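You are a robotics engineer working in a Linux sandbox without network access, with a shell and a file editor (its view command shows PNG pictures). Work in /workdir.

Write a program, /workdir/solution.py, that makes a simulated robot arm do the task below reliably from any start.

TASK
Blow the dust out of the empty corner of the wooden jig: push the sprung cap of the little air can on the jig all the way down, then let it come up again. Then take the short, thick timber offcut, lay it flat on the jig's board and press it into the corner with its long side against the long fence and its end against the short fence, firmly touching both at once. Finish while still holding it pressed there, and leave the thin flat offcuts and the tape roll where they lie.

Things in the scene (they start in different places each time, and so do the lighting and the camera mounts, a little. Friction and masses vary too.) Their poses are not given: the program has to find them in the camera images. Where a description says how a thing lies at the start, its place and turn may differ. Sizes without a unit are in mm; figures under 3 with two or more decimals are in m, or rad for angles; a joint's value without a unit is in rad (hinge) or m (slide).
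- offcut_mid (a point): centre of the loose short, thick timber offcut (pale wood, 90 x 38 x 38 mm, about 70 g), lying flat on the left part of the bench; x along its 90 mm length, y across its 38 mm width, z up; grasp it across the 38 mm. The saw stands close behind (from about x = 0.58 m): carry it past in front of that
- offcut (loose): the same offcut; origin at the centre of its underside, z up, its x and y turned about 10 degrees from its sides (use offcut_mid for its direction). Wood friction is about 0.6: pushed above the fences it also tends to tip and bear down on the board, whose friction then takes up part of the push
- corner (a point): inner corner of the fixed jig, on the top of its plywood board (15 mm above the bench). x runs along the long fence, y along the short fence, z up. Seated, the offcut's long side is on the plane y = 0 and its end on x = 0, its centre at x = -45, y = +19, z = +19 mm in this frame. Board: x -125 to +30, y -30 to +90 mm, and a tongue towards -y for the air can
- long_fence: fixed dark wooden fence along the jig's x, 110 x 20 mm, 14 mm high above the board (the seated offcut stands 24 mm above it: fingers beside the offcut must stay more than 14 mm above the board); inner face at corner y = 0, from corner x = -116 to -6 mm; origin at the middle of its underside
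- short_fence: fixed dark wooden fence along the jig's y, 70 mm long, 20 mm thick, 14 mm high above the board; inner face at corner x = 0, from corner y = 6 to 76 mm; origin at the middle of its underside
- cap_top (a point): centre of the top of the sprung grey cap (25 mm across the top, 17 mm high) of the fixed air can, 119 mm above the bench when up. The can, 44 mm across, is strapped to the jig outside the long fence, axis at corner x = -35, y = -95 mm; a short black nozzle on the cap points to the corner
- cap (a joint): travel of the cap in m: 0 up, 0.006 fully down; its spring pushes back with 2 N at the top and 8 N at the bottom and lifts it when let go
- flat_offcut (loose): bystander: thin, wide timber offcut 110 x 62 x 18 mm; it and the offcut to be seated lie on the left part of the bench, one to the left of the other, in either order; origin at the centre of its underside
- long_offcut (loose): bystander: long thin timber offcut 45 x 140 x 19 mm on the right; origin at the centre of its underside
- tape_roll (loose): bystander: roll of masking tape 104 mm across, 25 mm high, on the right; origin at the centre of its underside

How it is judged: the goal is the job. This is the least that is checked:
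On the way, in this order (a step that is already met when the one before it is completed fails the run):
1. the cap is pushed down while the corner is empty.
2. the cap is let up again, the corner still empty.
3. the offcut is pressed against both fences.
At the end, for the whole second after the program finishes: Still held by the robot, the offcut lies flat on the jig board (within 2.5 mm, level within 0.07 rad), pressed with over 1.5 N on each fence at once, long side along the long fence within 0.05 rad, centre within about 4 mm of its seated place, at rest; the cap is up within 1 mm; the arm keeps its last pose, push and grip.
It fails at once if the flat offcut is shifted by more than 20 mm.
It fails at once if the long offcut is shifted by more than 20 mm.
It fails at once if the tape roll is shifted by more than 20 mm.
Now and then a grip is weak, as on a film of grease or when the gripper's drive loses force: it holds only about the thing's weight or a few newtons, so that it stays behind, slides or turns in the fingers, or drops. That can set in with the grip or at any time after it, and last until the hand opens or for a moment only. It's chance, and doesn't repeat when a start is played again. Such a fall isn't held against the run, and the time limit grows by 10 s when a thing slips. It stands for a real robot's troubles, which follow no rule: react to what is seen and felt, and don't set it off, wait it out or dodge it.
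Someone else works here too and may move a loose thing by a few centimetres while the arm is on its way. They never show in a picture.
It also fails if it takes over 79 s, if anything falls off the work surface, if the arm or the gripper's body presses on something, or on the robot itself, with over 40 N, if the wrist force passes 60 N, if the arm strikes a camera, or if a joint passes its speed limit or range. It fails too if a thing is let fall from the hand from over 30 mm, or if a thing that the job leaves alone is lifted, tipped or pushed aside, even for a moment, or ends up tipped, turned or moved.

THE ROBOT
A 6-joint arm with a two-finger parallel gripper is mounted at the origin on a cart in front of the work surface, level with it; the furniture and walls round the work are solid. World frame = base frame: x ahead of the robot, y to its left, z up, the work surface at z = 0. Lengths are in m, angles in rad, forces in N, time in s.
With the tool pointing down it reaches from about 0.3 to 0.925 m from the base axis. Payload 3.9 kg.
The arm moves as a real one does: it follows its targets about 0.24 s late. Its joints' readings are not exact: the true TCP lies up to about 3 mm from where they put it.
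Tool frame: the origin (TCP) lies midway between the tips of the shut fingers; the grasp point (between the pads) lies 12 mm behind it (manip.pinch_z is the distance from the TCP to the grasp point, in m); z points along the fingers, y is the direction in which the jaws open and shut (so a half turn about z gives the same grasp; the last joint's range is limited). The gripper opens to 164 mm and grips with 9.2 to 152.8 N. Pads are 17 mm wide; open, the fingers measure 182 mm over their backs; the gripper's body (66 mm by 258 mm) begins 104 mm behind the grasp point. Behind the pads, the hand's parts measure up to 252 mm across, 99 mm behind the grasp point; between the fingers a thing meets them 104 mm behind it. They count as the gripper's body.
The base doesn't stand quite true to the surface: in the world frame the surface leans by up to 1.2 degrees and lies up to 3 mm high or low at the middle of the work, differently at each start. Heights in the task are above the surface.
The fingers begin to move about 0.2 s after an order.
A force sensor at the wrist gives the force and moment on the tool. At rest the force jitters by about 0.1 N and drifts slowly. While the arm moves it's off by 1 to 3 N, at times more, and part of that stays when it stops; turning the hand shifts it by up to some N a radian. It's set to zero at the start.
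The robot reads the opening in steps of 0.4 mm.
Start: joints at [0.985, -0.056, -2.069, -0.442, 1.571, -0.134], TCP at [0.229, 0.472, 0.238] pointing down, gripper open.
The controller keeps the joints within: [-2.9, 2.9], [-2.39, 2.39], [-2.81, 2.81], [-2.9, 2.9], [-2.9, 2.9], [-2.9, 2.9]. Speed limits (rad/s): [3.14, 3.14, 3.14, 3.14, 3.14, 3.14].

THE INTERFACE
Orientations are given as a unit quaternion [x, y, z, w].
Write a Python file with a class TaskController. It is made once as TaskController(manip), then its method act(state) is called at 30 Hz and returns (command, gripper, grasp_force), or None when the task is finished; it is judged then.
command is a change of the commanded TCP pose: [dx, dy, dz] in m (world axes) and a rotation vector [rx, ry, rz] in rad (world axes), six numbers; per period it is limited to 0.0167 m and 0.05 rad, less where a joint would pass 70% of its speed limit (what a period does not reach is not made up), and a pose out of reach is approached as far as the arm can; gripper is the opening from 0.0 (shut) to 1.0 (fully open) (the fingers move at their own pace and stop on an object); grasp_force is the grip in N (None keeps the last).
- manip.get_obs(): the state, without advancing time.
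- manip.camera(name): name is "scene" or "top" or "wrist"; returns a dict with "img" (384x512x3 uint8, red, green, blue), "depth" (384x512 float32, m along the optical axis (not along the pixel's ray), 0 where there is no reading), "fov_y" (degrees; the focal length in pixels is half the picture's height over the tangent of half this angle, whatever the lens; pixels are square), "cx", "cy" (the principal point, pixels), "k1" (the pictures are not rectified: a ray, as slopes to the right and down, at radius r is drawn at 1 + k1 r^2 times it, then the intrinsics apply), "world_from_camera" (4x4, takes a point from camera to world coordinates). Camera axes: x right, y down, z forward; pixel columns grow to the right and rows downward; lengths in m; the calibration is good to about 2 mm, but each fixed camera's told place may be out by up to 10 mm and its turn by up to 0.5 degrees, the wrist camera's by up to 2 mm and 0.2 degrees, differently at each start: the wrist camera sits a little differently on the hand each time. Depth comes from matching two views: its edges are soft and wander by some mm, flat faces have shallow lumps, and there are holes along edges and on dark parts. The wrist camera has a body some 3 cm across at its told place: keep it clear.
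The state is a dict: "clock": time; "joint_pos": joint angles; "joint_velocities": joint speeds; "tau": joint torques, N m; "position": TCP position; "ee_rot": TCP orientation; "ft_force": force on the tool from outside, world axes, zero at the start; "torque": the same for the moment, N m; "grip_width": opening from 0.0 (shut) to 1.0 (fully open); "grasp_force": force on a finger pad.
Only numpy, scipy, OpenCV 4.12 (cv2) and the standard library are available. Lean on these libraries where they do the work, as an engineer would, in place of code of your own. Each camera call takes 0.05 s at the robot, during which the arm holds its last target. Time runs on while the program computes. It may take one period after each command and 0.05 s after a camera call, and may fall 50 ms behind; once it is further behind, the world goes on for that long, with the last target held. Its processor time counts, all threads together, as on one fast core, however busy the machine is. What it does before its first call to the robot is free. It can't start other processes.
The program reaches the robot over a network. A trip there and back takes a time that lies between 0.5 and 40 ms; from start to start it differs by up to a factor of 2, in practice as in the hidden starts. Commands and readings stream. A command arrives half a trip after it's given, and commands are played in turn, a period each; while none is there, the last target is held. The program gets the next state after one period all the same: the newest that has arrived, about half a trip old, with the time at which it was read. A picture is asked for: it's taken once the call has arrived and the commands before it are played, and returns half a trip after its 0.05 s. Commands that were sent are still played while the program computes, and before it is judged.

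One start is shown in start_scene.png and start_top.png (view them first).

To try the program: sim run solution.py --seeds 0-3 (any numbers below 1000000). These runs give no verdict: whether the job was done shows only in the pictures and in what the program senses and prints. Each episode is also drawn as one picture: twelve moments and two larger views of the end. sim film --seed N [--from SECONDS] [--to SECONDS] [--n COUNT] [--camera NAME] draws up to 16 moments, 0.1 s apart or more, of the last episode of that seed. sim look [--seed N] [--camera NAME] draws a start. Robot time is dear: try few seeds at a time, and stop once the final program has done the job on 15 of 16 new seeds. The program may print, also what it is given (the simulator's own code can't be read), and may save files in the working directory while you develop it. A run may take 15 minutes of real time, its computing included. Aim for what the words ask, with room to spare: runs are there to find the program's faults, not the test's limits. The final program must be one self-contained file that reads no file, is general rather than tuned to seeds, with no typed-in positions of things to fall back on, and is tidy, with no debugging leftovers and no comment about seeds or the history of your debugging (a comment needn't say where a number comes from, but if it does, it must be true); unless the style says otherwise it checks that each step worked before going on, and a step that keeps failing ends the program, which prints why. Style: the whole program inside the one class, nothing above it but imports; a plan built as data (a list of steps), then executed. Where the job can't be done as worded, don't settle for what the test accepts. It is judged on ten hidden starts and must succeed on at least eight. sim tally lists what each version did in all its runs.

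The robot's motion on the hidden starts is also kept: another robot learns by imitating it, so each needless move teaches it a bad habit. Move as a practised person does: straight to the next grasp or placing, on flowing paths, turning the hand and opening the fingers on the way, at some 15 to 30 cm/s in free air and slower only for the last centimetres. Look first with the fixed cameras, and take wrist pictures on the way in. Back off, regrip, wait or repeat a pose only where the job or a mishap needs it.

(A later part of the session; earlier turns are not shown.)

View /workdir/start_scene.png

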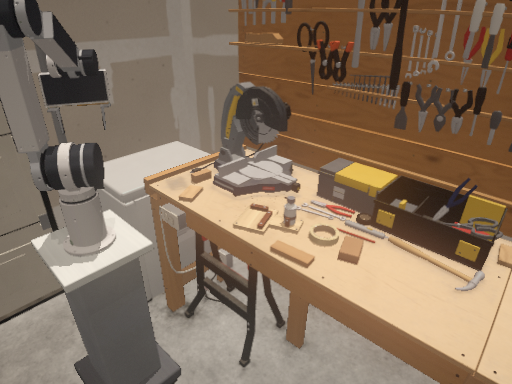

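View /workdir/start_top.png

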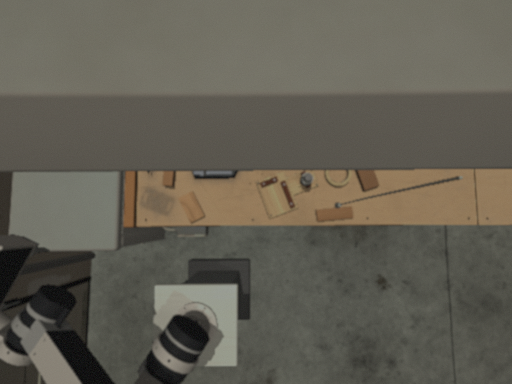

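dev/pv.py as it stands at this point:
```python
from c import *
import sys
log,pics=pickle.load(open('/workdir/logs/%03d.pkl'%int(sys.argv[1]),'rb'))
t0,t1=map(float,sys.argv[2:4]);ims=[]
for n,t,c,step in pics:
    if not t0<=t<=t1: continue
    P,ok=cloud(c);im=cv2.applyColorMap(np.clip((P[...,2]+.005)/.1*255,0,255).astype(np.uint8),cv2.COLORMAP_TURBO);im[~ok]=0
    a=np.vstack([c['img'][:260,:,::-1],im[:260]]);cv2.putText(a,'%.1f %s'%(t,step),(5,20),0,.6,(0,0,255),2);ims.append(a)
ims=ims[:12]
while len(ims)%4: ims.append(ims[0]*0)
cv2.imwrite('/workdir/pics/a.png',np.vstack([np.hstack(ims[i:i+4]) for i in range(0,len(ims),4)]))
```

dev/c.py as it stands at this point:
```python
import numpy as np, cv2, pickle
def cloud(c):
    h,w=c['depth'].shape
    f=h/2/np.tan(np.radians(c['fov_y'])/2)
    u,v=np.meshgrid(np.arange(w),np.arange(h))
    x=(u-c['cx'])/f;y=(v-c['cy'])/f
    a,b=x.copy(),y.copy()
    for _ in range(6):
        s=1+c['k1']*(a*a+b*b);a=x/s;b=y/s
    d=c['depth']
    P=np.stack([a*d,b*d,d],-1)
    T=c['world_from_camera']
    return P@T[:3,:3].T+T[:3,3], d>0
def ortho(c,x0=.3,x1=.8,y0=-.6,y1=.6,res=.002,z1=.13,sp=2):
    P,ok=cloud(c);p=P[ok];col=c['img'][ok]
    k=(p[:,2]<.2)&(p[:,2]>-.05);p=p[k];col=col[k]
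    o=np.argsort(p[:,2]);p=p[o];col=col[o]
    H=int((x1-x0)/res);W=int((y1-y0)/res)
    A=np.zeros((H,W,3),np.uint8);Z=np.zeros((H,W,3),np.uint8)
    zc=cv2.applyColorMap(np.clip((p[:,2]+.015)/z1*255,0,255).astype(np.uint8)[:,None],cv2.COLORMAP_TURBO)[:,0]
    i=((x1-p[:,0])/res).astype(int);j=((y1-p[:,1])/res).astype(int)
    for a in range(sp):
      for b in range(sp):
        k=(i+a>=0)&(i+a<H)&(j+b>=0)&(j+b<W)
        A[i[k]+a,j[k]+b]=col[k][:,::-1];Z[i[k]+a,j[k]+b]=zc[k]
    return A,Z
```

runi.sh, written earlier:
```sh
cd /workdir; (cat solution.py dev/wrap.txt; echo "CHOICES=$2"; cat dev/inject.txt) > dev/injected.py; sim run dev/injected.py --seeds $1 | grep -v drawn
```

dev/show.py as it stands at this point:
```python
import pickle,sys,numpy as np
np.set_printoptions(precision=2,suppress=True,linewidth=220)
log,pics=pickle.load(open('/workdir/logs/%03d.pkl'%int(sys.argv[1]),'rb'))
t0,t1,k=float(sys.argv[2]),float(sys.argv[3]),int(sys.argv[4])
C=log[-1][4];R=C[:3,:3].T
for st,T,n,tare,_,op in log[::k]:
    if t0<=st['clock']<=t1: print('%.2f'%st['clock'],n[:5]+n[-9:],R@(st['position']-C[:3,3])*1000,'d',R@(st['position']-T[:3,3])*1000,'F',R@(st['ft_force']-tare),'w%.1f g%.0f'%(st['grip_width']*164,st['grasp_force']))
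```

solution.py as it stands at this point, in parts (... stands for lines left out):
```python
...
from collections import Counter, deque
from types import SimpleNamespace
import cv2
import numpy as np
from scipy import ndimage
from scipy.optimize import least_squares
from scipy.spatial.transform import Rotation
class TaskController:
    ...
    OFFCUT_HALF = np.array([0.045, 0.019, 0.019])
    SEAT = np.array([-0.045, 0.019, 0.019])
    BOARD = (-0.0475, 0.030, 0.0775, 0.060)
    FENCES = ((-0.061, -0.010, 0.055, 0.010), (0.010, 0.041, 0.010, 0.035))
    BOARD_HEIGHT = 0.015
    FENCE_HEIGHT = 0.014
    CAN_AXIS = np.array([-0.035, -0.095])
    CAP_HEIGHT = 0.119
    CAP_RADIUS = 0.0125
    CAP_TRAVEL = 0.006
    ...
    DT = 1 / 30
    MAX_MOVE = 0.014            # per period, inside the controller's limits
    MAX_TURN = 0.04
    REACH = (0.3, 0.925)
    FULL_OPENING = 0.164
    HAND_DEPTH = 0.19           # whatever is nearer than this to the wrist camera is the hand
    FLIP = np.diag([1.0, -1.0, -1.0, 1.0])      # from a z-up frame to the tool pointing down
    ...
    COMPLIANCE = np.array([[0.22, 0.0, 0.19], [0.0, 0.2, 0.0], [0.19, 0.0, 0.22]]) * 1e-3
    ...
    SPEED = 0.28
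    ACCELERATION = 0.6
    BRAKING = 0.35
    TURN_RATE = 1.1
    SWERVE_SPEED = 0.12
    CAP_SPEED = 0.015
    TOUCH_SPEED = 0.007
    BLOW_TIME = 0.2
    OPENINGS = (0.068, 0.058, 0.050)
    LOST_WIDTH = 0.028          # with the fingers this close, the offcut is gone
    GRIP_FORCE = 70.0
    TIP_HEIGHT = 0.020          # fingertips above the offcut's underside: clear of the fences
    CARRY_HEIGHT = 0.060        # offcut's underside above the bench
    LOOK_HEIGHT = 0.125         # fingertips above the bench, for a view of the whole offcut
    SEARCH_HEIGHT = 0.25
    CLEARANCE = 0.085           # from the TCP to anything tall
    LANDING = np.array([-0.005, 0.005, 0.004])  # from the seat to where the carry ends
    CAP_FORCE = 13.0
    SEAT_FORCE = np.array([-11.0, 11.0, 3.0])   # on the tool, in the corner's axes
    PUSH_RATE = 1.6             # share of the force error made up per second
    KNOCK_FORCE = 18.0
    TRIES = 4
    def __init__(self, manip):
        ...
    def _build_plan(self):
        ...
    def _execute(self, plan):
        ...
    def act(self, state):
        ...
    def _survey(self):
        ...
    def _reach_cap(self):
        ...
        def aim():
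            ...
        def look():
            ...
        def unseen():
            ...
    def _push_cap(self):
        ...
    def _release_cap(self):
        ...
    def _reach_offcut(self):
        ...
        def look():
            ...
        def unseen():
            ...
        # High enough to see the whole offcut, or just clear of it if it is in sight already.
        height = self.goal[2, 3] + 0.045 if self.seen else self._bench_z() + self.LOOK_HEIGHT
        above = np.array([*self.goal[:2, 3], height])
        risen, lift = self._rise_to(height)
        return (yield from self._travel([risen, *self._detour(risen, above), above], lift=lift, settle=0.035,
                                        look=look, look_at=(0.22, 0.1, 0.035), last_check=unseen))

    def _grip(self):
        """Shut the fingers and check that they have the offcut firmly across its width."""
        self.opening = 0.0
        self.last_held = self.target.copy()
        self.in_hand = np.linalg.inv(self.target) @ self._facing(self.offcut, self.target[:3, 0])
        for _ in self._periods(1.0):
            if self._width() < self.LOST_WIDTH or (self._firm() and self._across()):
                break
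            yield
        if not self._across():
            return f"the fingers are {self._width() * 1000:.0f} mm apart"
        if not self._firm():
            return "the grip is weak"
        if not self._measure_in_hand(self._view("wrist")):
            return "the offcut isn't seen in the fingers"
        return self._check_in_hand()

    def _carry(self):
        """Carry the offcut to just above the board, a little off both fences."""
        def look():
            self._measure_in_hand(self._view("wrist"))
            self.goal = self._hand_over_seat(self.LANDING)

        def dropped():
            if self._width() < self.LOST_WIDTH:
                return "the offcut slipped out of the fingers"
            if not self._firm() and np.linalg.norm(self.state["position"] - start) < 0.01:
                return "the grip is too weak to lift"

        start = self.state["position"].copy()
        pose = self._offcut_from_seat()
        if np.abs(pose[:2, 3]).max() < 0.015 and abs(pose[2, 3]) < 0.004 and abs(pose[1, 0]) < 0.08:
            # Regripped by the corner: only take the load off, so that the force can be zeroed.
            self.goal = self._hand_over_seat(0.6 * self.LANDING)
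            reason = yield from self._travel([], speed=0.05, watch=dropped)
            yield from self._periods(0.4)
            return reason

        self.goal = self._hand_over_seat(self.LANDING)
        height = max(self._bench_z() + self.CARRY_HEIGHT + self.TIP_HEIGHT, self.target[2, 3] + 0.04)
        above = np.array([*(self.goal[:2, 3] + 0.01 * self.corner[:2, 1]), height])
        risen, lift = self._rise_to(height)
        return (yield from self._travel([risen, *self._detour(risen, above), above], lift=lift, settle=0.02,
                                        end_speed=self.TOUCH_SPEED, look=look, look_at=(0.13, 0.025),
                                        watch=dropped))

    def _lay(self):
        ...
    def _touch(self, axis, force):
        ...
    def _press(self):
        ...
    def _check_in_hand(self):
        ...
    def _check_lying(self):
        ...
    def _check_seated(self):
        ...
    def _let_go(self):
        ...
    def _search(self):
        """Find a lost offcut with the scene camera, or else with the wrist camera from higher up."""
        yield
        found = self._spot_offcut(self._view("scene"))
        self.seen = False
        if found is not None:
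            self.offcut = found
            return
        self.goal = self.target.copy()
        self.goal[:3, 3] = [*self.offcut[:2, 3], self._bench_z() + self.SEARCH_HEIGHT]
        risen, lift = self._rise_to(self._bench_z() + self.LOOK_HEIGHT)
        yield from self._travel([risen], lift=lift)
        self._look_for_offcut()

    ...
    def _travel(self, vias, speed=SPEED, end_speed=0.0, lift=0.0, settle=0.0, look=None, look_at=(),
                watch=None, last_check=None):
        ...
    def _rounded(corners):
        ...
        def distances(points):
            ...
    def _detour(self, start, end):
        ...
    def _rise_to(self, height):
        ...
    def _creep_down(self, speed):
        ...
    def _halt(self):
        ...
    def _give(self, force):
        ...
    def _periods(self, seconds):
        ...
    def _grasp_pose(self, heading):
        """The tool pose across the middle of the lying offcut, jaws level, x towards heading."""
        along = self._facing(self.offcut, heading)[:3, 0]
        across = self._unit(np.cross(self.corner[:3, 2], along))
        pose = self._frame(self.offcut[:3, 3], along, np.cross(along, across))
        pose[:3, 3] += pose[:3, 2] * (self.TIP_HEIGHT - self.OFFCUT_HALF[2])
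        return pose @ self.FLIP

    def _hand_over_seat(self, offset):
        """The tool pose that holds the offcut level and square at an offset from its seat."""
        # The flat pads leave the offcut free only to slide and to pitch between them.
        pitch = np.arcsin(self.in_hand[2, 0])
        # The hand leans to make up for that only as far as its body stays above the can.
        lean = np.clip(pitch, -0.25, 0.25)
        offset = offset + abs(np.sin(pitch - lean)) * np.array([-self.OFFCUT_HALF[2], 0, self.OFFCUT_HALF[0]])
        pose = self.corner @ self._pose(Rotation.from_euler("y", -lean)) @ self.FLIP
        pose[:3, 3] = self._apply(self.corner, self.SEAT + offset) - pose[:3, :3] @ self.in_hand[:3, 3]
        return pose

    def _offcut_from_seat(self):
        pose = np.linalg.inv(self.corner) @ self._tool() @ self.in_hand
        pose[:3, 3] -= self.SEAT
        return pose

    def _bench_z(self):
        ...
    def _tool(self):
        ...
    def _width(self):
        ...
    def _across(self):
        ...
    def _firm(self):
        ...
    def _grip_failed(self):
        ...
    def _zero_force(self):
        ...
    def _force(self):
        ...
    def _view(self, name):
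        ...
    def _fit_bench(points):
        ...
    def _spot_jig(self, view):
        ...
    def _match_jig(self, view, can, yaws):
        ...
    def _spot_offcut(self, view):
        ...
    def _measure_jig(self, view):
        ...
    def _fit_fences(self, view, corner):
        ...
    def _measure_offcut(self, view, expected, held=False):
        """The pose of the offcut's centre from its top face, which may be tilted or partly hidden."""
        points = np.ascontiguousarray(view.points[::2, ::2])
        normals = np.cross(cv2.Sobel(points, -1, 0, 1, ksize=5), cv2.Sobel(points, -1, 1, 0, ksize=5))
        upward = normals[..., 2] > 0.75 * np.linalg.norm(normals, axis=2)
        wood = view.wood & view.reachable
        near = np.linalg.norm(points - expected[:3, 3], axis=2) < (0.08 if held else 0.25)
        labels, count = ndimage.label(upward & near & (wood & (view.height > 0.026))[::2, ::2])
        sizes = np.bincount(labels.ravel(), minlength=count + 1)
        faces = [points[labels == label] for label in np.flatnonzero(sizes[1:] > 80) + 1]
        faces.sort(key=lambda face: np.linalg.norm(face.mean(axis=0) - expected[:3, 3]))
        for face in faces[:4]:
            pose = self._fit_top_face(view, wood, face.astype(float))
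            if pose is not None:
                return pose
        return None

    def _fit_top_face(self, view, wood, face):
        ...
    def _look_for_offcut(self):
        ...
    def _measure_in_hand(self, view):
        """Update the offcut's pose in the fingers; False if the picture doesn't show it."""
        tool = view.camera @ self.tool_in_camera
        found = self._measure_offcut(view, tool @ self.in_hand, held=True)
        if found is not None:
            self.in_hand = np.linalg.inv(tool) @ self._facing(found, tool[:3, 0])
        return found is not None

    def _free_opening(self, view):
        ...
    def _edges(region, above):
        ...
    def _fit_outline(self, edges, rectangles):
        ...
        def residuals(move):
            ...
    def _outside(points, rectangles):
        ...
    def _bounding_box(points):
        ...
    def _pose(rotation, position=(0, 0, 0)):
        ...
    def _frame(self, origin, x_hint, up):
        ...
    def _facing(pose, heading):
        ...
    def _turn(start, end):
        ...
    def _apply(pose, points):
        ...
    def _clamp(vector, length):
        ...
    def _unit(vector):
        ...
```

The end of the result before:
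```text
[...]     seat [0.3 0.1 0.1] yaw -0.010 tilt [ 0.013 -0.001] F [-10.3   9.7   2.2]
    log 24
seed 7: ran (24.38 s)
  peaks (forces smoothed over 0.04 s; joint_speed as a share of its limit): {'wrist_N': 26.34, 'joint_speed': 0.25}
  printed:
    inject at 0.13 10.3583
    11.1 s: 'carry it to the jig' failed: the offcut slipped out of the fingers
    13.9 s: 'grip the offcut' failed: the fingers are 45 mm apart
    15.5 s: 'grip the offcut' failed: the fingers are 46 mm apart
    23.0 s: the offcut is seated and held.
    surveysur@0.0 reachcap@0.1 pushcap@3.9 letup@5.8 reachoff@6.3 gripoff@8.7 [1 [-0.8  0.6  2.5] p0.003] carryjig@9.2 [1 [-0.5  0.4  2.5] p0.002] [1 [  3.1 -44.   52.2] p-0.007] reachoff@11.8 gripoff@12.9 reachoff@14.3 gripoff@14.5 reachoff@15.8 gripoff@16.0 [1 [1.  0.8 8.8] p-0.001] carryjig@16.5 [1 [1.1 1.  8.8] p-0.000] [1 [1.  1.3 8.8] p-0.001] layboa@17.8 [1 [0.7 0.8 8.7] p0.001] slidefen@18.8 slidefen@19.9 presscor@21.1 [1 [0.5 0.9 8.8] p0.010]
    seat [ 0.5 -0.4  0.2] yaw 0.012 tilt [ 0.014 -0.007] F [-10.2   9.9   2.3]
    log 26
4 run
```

```bash
cd /workdir/dev; python3 pv.py 26 11.5 17; python3 show.py 26 12.9 16.8 3
cat > t4.py <<'E'
import sys,pickle,numpy as np,os
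sys.path.insert(0,'/workdir')
from solution import *
from c import cloud
np.set_printoptions(precision=0,suppress=True,linewidth=220)
class M:
    def camera(s,n): return s.c
m=M();Z=np.zeros((260,400))
for n in range(int(sys.argv[1]),int(sys.argv[2])):
    log,pics=pickle.load(open('/workdir/logs/%03d.pkl'%n,'rb'));c=TaskController(m);pts=[]
    for p in pics[1:]:
        m.c=p[2];v=c._view(p[0]);k=v.solid&(v.height>.05)&(v.points[...,0]>.55)&(v.points[...,1]>-.27)&(v.points[...,1]<.25)&(v.height<.5)
        if p[0]=='wrist':
            T=np.linalg.inv(v.camera@np.linalg.inv(pics[0][2]['world_from_camera'])@c._pose(Rotation.from_quat(log[0][0]['ee_rot']),log[0][0]['position']))
            q=c._apply(T,v.points[k]);far=~((abs(q[:,0])<.055)&(abs(q[:,1])<.14)&(q[:,2]<.03));q=v.points[k][far];h=v.height[k][far]
            i=((.83-q[:,0])*1000).astype(int);j=((.22-q[:,1])*1000).astype(int);g=(i>=0)&(i<260)&(j>=0)&(j<400);np.maximum.at(Z,(i[g],j[g]),h[g])
            pts.append(q[::7])
        elif p[1]<1: pts.append(v.points[k])
    pts=np.vstack(pts);best=(9,)
    for st,T,step,*_ in log[::3]:
        q=c._apply(np.linalg.inv(c._pose(Rotation.from_quat(st['ee_rot']),st['position'])),pts)
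        d=np.linalg.norm(np.maximum(np.abs(q-[0,0,-.18])-[.033,.129,.07],0),axis=1);d=np.partition(d,5)[5]
        if d<best[0]: best=(d,step,st['position']*1000)
    g=[l for l in log if l[2].startswith('grip')][0][1]
    print(n,'clear %.0f'%(best[0]*1000),best[1:],'grasp',g[:3,3]*1000,'yaw %.0f'%np.degrees(np.arctan2(g[1,0],g[0,0])))
im=cv2.resize(cv2.applyColorMap(np.clip(Z/.25*255,0,255).astype(np.uint8),cv2.COLORMAP_TURBO),None,fx=3,fy=3)
for x in np.arange(.6,.83,.05): y=int((.83-x)*3000);cv2.line(im,(0,y),(1200,y),(255,255,255));cv2.putText(im,'%.2f'%x,(0,y),0,.5,(255,255,255))
for x in np.arange(-.15,.22,.05): y=int((.22-x)*3000);cv2.line(im,(y,0),(y,780),(255,255,255));cv2.putText(im,'%.2f'%x,(y,770),0,.5,(255,255,255))
cv2.imwrite('/workdir/pics/b.png',im)
E
python3 t4.py 0 16
```

View /workdir/pics/a.png

View /workdir/pics/b.png

```text
12.96 grip he offcut [-48.53 108.47  24.81] d [ 0.54 -0.61 12.78] F [-0.95  0.74  0.82] w66.8 g0
13.06 grip he offcut [-48.78 109.07  18.42] d [ 0.3  -0.01  6.4 ] F [-0.52 -0.23  0.5 ] w68.0 g0
13.16 grip he offcut [-48.8  109.27  15.12] d [0.28 0.2  3.1 ] F [-0.46  0.01  0.33] w66.8 g0
13.26 grip he offcut [-48.77 109.32  13.67] d [0.3  0.25 1.64] F [-0.11  0.02  0.4 ] w55.3 g0
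13.36 grip he offcut [-48.72 109.41  13.08] d [0.36 0.33 1.06] F [-0.96  0.86  2.36] w44.6 g64
13.46 grip he offcut [-48.59 109.39  12.97] d [0.48 0.31 0.94] F [-1.73  1.98  5.06] w44.6 g64
13.56 grip he offcut [-48.55 109.43  12.89] d [0.53 0.35 0.87] F [-2.06  2.52  6.67] w44.6 g65
13.66 grip he offcut [-48.48 109.43  12.89] d [0.6  0.36 0.86] F [-2.36  2.79  7.17] w44.6 g65
13.76 grip he offcut [-48.55 109.49  12.82] d [0.53 0.41 0.8 ] F [-2.3   2.61  7.12] w44.6 g65
13.86 grip he offcut [-48.54 109.44  12.84] d [0.54 0.37 0.81] F [-2.26  2.86  7.09] w44.6 g65
13.96 grip he offcut [-48.49 109.46  12.86] d [-0.1  -0.07 -0.04] F [-2.22  2.83  7.3 ] w44.6 g65
14.06 grip he offcut [-48.48 109.53  12.85] d [-0.09  0.   -0.05] F [-1.16  1.54  5.28] w44.6 g65
14.16 grip he offcut [-48.74 109.89  12.59] d [-0.35  0.36 -0.3 ] F [-0.14 -0.34  1.54] w45.4 g0
14.26 grip he offcut [-49.37 110.14  12.21] d [-0.98  0.62 -0.69] F [-1.22 -0.21  0.71] w56.9 g0
14.43 reachhe offcut [-48.77 110.    12.78] d [0.05 3.13 0.58] F [-0.4  -0.14  0.58] w67.6 g0
14.53 grip he offcut [-48.45 109.72  13.06] d [0.37 2.88 0.87] F [-0.97  0.84 -0.71] w68.0 g0
14.62 grip he offcut [-47.4  108.23  13.87] d [1.43 1.4  1.68] F [-0.34 -0.05  0.32] w68.0 g0
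14.72 grip he offcut [-47.84 107.71  13.45] d [0.99 0.87 1.26] F [-0.51 -0.21  0.53] w66.8 g0
14.82 grip he offcut [-48.16 107.42  13.11] d [0.67 0.58 0.92] F [-0.31 -0.29  0.75] w55.3 g0
14.93 grip he offcut [-48.3  107.43  12.9 ] d [0.53 0.59 0.71] F [-0.05  0.52  0.97] w46.2 g62
15.03 grip he offcut [-48.29 107.39  12.86] d [0.53 0.56 0.67] F [0.14 0.85 1.41] w46.2 g62
15.12 grip he offcut [-48.28 107.33  12.85] d [0.55 0.5  0.66] F [0.45 1.27 2.02] w46.2 g63
15.22 grip he offcut [-48.31 107.34  12.82] d [0.51 0.5  0.63] F [0.53 1.45 2.49] w46.2 g63
15.32 grip he offcut [-48.28 107.32  12.84] d [0.54 0.49 0.65] F [0.99 1.64 2.94] w46.2 g63
15.43 grip he offcut [-48.31 107.33  12.81] d [0.51 0.49 0.63] F [0.86 1.94 3.27] w46.2 g63
15.53 grip he offcut [-48.37 107.32  12.79] d [ 0.01 -0.03  0.11] F [0.96 2.21 3.49] w46.2 g63
15.62 grip he offcut [-48.34 107.33  12.79] d [ 0.04 -0.02  0.1 ] F [1.12 2.02 3.65] w46.2 g63
15.72 grip he offcut [-48.42 107.29  12.75] d [-0.04 -0.06  0.07] F [ 0.74 -0.52  1.43] w47.3 g1
15.82 reachhe offcut [-49.04 107.23  12.36] d [-0.49 -0.75 -0.22] F [-0.43  0.05  0.34] w58.9 g0
15.99 reachhe offcut [-49.06 107.33  12.41] d [ 0.27 -3.46  0.26] F [-0.52  0.16  0.75] w67.6 g0
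16.09 grip he offcut [-48.73 108.08  12.7 ] d [ 0.59 -2.71  0.54] F [-0.66 -0.4   0.8 ] w68.0 g0
16.19 grip he offcut [-48.66 109.4   12.76] d [ 0.67 -1.39  0.6 ] F [-0.12  0.6   0.25] w68.0 g0
16.29 grip he offcut [-48.95 110.38  12.61] d [ 0.37 -0.41  0.46] F [-0.47  0.26  0.21] w64.1 g0
16.39 grip he offcut [-49.03 110.82  12.61] d [0.3  0.03 0.45] F [-0.32  0.01  0.81] w50.5 g0
16.49 carryo the jig [-49.06 111.    12.61] d [ 0.26  0.2  -0.22] F [0.26 0.06 0.47] w37.4 g70
16.66 carryo the jig [-49.11 111.12  12.6 ] d [ 0.18  0.26 -6.22] F [-0.26 -0.01 -0.01] w37.0 g70
16.76 carryo the jig [-49.23 111.16  13.62] d [  0.02   0.25 -17.2 ] F [ 0.26 -0.04 -0.89] w37.0 g70
0 clear 40 ('carry it to the jig', array([450.,  68.,  27.])) grasp [450.  68.  27.] yaw 20
1 clear 76 ('carry it to the jig', array([ 483., -161.,   78.])) grasp [428. 137.  19.] yaw -65
2 clear 85 ('carry it to the jig', array([ 488., -170.,   78.])) grasp [494. 146.  19.] yaw -49
3 clear 86 ('carry it to the jig', array([532., 141.,  19.])) grasp [531. 140.  18.] yaw -31
4 clear 36 ('carry it to the jig', array([579., 133.,  24.])) grasp [579. 133.  23.] yaw -68
5 clear 66 ('press it into the corner', array([ 478., -161.,   34.])) grasp [437.  37.  22.] yaw -72
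6 clear 65 ('carry it to the jig', array([458., -41.,  26.])) grasp [457. -41.  24.] yaw -22
7 clear 64 ('carry it to the jig', array([495., 142.,  28.])) grasp [495. 142.  27.] yaw 26
8 clear 69 ('carry it to the jig', array([451., -32.,  20.])) grasp [449. -32.  18.] yaw -29
9 clear 52 ('carry it to the jig', array([488., 128.,  23.])) grasp [488. 127.  22.] yaw 38
10 clear 19 ('carry it to the jig', array([465.,  54.,  17.])) grasp [464.  53.  16.] yaw 46
11 clear 13 ('carry it to the jig', array([585., 132.,  19.])) grasp [584. 132.  18.] yaw -77
12 clear 51 ('carry it to the jig', array([523., 116.,  23.])) grasp [522. 115.  22.] yaw 97
13 clear 66 ('carry it to the jig', array([432.,   2.,  14.])) grasp [431.   1.  13.] yaw -60
14 clear 56 ('carry it to the jig', array([464., -53.,  22.])) grasp [463. -54.  21.] yaw -22
15 clear 30 ('carry it to the jig', array([459.,  40.,  22.])) grasp [459.  40.  21.] yaw 26
```

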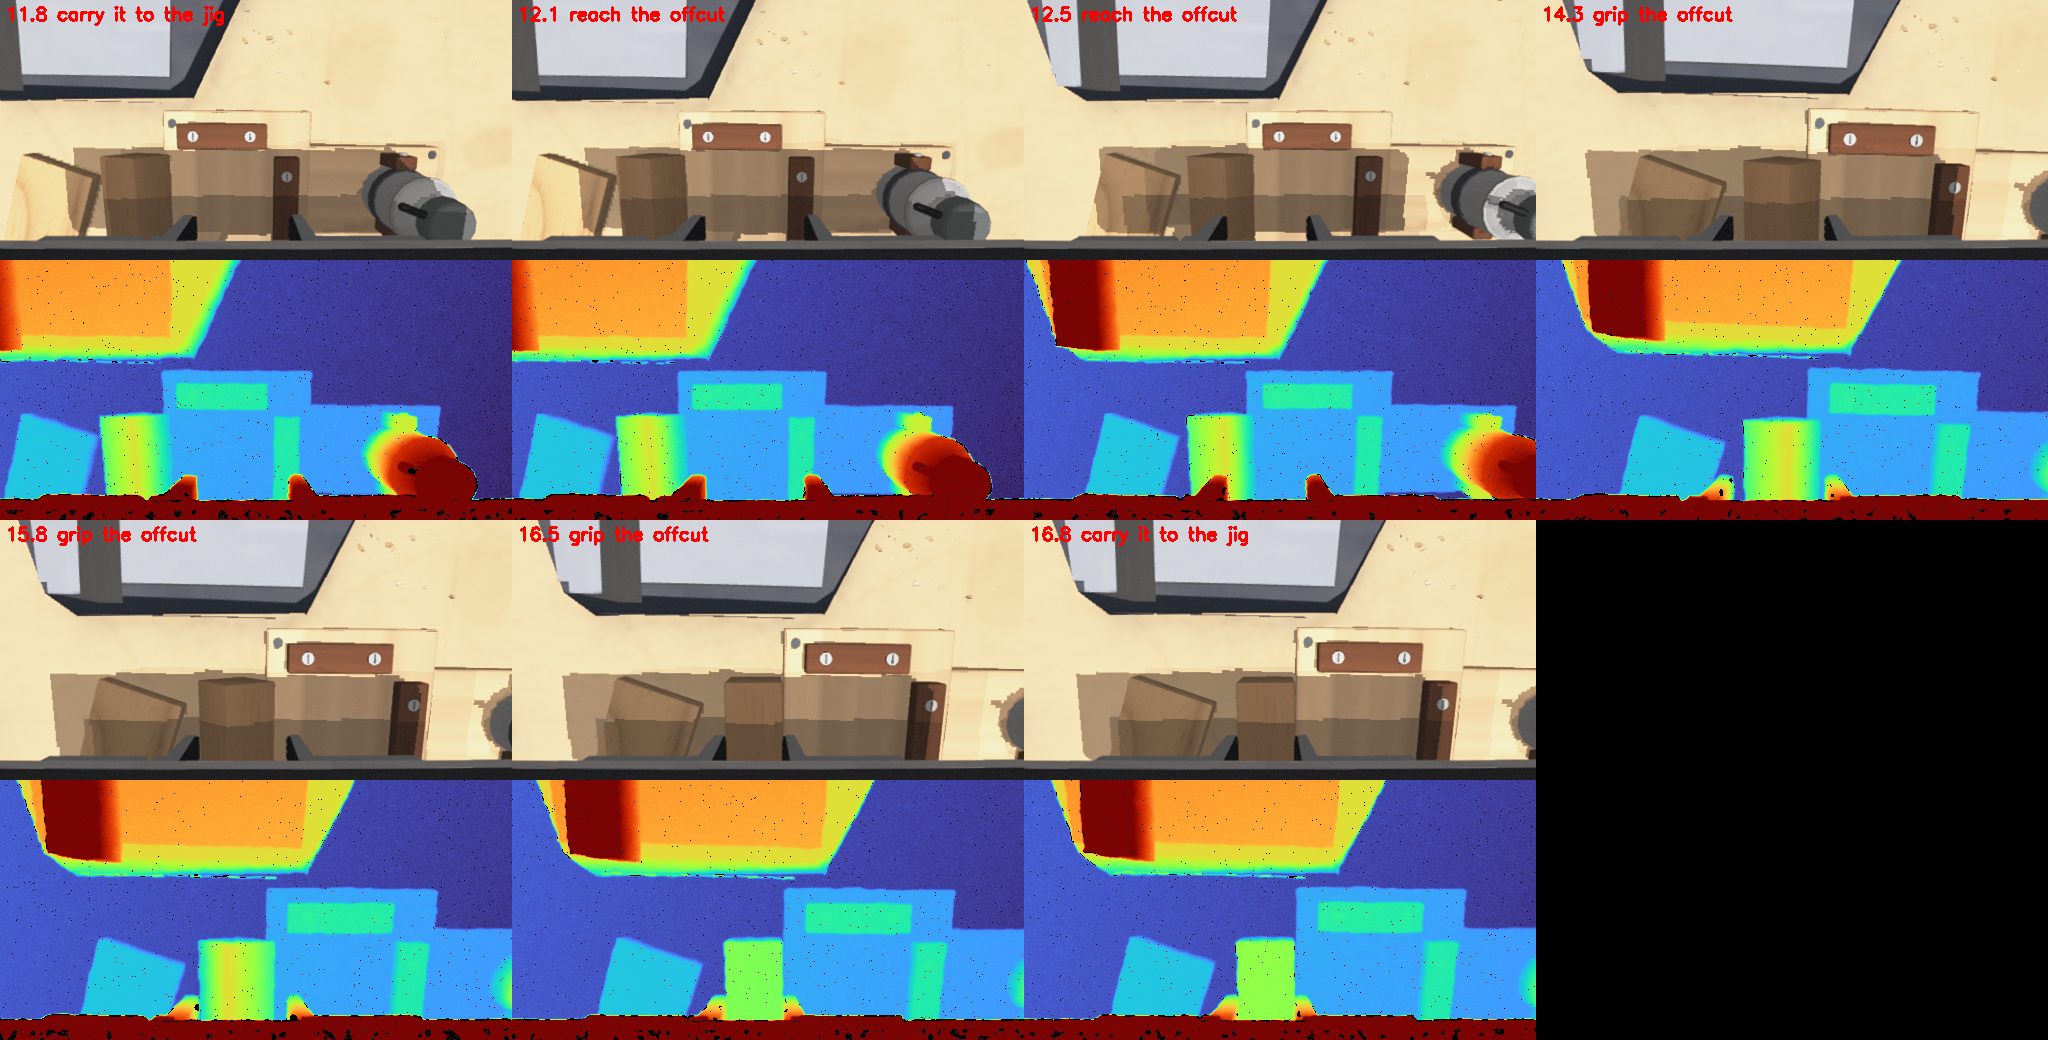

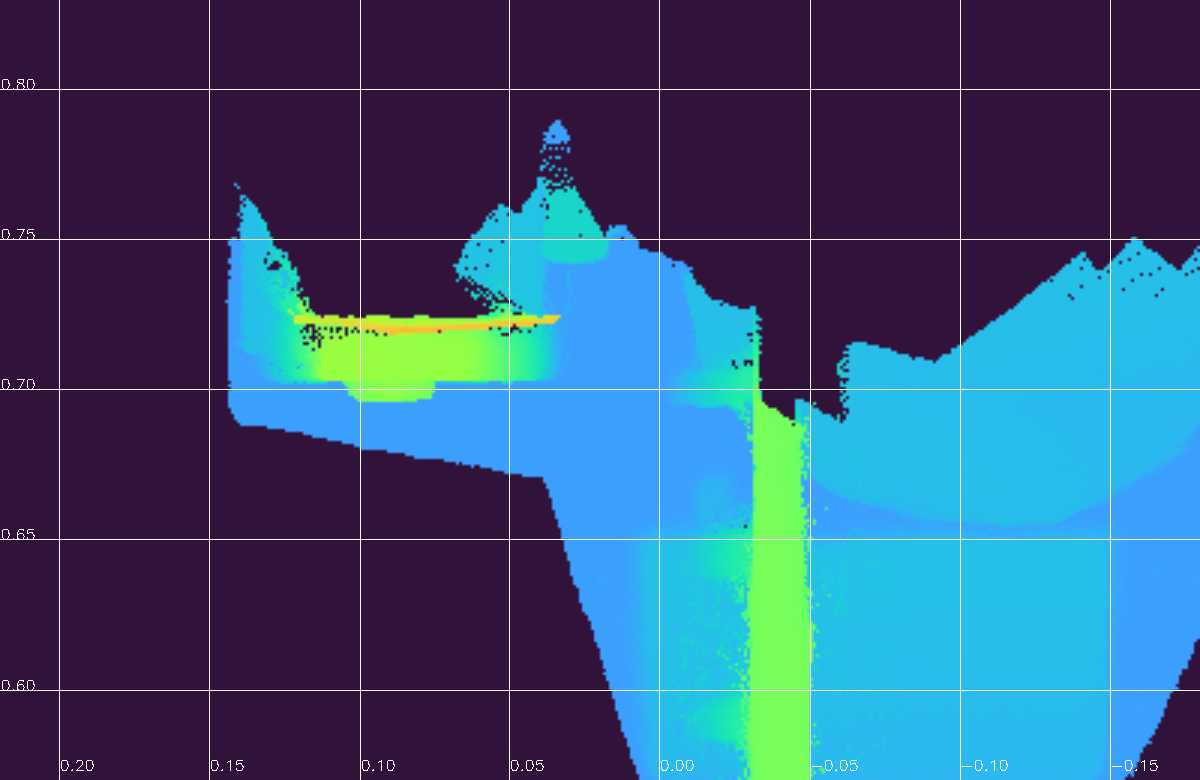

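```bash
cd /workdir; python3 - <<'E'
s=open('solution.py').read()
def rep(a,b):
    global s
    assert s.count(a)==1,a
    s=s.replace(a,b)
a=s.index("    def _grip(self):");b=s.index("    def _carry(")
s=s[:a]+'''    def _grip(self):
        """Shut the fingers and check that they have the offcut firmly across its width."""
        self.opening = 0.0
        self.last_held = self.target.copy()
        self.in_hand = np.linalg.inv(self.target) @ self._facing(self.offcut, self.target[:3, 0])
        for _ in self._periods(1.0):
            if self._width() < self.LOST_WIDTH or (self._firm() and self._across()):
                break
            yield
        if not self._firm() or self._width() > 3 * self.OFFCUT_HALF[1]:
            return f"no firm grip, with the fingers {self._width() * 1000:.0f} mm apart"
        seen = self._measure_in_hand(self._view("wrist"))
        if not self._across():
            # It lay rolled against something. It is taken as it is and will settle flat on the board.
            return None
        return self._check_in_hand() if seen else "the offcut isn't seen in the fingers"

'''+s[b:]
a=s.index("    def _hand_over_seat(");b=s.index("    def _offcut_from_seat(")
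s=s[:a]+'''    def _hand_over_seat(self, offset):
        """The tool pose that holds the offcut at an offset from its seat."""
        # If the offcut has pitched in the fingers, the hand leans as far as its body clears the can.
        lean = np.clip(np.arcsin(self.in_hand[2, 0]), -0.25, 0.25)
        pose = self._pose(Rotation.from_euler("y", -lean)) @ self.FLIP
        # An offcut that is still askew needs more room, also to fall flat in.
        excess = np.abs((pose @ self.in_hand)[:3, :3]) @ self.OFFCUT_HALF - self.OFFCUT_HALF
        room = excess * [-3, 3, 1] * (excess.max() > 0.0015)
        pose[:3, 3] = self.SEAT + offset + room - pose[:3, :3] @ self.in_hand[:3, 3]
        return self.corner @ pose

'''+s[b:]
rep('''        upward = normals[..., 2] > 0.75 * np.linalg.norm(normals, axis=2)
''','''        normals /= np.linalg.norm(normals, axis=2, keepdims=True) + 1e-12
        upward = normals[..., 2] > 0.62
''')
rep('''        faces = [points[labels == label] for label in np.flatnonzero(sizes[1:] > 80) + 1]
        faces.sort(key=lambda face: np.linalg.norm(face.mean(axis=0) - expected[:3, 3]))
        for face in faces[:4]:
            pose = self._fit_top_face(view, wood, face.astype(float))
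''','''        patches = [labels == label for label in np.flatnonzero(sizes[1:] > 80) + 1]
        patches.sort(key=lambda patch: np.linalg.norm(points[patch].mean(axis=0) - expected[:3, 3]))
        for patch in patches[:4]:
            # A rolled offcut shows two faces: keep the points of the commonest normal.
            alike = normals[patch] @ normals[patch][::patch.sum() // 40].T > 0.85
            face = points[patch][alike[:, alike.sum(axis=0).argmax()]]
            pose = self._fit_top_face(view, wood, face.astype(float))
''')
rep('''        if found is not None:
            self.in_hand = np.linalg.inv(tool) @ self._facing(found, tool[:3, 0])
        return found is not None
''','''        if found is None:
            return False
        in_hand = np.linalg.inv(tool) @ self._facing(found, tool[:3, 0])
        between_pads = abs(in_hand[1, 3]) < 0.01 and in_hand[2, 3] < 0.03
        if between_pads:
            self.in_hand = in_hand
        return between_pads
''')
open('solution.py','w').write(s)
E
cat > dev/t5.py <<'E'
import sys,pickle,time,numpy as np,os
sys.path.insert(0,'/workdir')
from solution import *
np.set_printoptions(precision=2,suppress=True,linewidth=220)
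class M:
    def camera(s,n): return s.c
m=M();tot=0;T=[]
for n in range(len(os.listdir('/workdir/logs'))):
    log,pics=pickle.load(open('/workdir/logs/%03d.pkl'%n,'rb'));c=TaskController(m);ts=np.array([l[0]['clock'] for l in log]);out=''
    for p in pics[2:]:
        if p[0]!='wrist' or 'cap' in p[3]: continue
        m.c=p[2];t=time.process_time();v=c._view('wrist');E=np.eye(4);E[:3,3]=log[np.searchsorted(ts,p[1])][1][:3,3];E[2,3]=.04
        o=c._measure_offcut(v,E);T.append(time.process_time()-t)
        out+='.' if o is not None else 'X(%.1f)'%p[1]
        if o is not None and np.linalg.norm(o[:2,2])>.06: out+='[%.1f tilt %.0f]'%(p[1],np.degrees(np.arccos(o[2,2])))
    print(n,out)
print(np.percentile(T,[50,95,100]))
E
OMP_NUM_THREADS=1 OPENBLAS_NUM_THREADS=1 python3 dev/t5.py; bash dev/runi.sh 7 "[0.13]"
```

```text
0 X(7.0)........
1 X(8.3).......
2 ........
3 ........
4 ........
5 ........
6 ........
7 ........
8 ........
9 ........
10 ........
11 ........
12 ........
13 X(7.8).......
14 ........
15 ..........
16 ............[19.2 tilt 4]...........[27.2 tilt 4]....
17 ............
18 ....X(12.1)X(12.3)X(12.8)X(13.4)X(13.8).......
19 .............
20 X(8.1)....X(12.5)X(12.8)X(13.2)X(13.6).......
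21 ............
22 ....X(12.1)X(12.6).......
23 .............
24 ..............
25 X(8.1)....X(12.0)X(12.7)X(13.2).......
26 ......[11.0 tilt 30].[11.8 tilt 29].[12.1 tilt 29].[12.5 tilt 29].[14.3 tilt 34].[15.8 tilt 37].....
[0.02 0.04 0.05]
seed 7: ran (24.9 s)
  peaks (forces smoothed over 0.04 s; joint_speed as a share of its limit): {'wrist_N': 26.34, 'joint_speed': 0.25}
  printed:
    inject at 0.13 10.3583
    11.1 s: 'carry it to the jig' failed: the offcut slipped out of the fingers
    16.0 s: 'lay it on the board' failed: the offcut doesn't lie flat on the board
    23.5 s: the offcut is seated and held.
    surveysur@0.0 reachcap@0.1 pushcap@3.9 letup@5.8 reachoff@6.3 gripoff@8.7 [1 [-0.8  0.6  2.5] p0.003] carryjig@9.2 [1 [-0.5  0.4  2.5] p0.002] [0 [-0.5  0.4  2.5] p0.002] reachoff@11.8 gripoff@12.9 [1 [-0.1  3.7  0.9] p0.003] carryjig@13.9 [1 [0.3 3.7 1. ] p-0.007] layboa@15.0 [1 [-0.1  3.6  0.9] p0.000] reachoff@16.5 gripoff@17.4 [1 [-0.4  0.4  2.8] p0.002] carryjig@17.7 [1 [-0.6  0.4  2.8] p0.002] layboa@18.5 [1 [-0.5  0.4  2.7] p0.006] slidefen@19.5 slidefen@20.6 presscor@21.7 [1 [-0.7  0.6  2.7] p0.008]
    seat [ 0.4 -0.   0.3] yaw -0.006 tilt [ 0.009 -0.007] F [-10.8  10.1   2.6]
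    log 27
1 run
```

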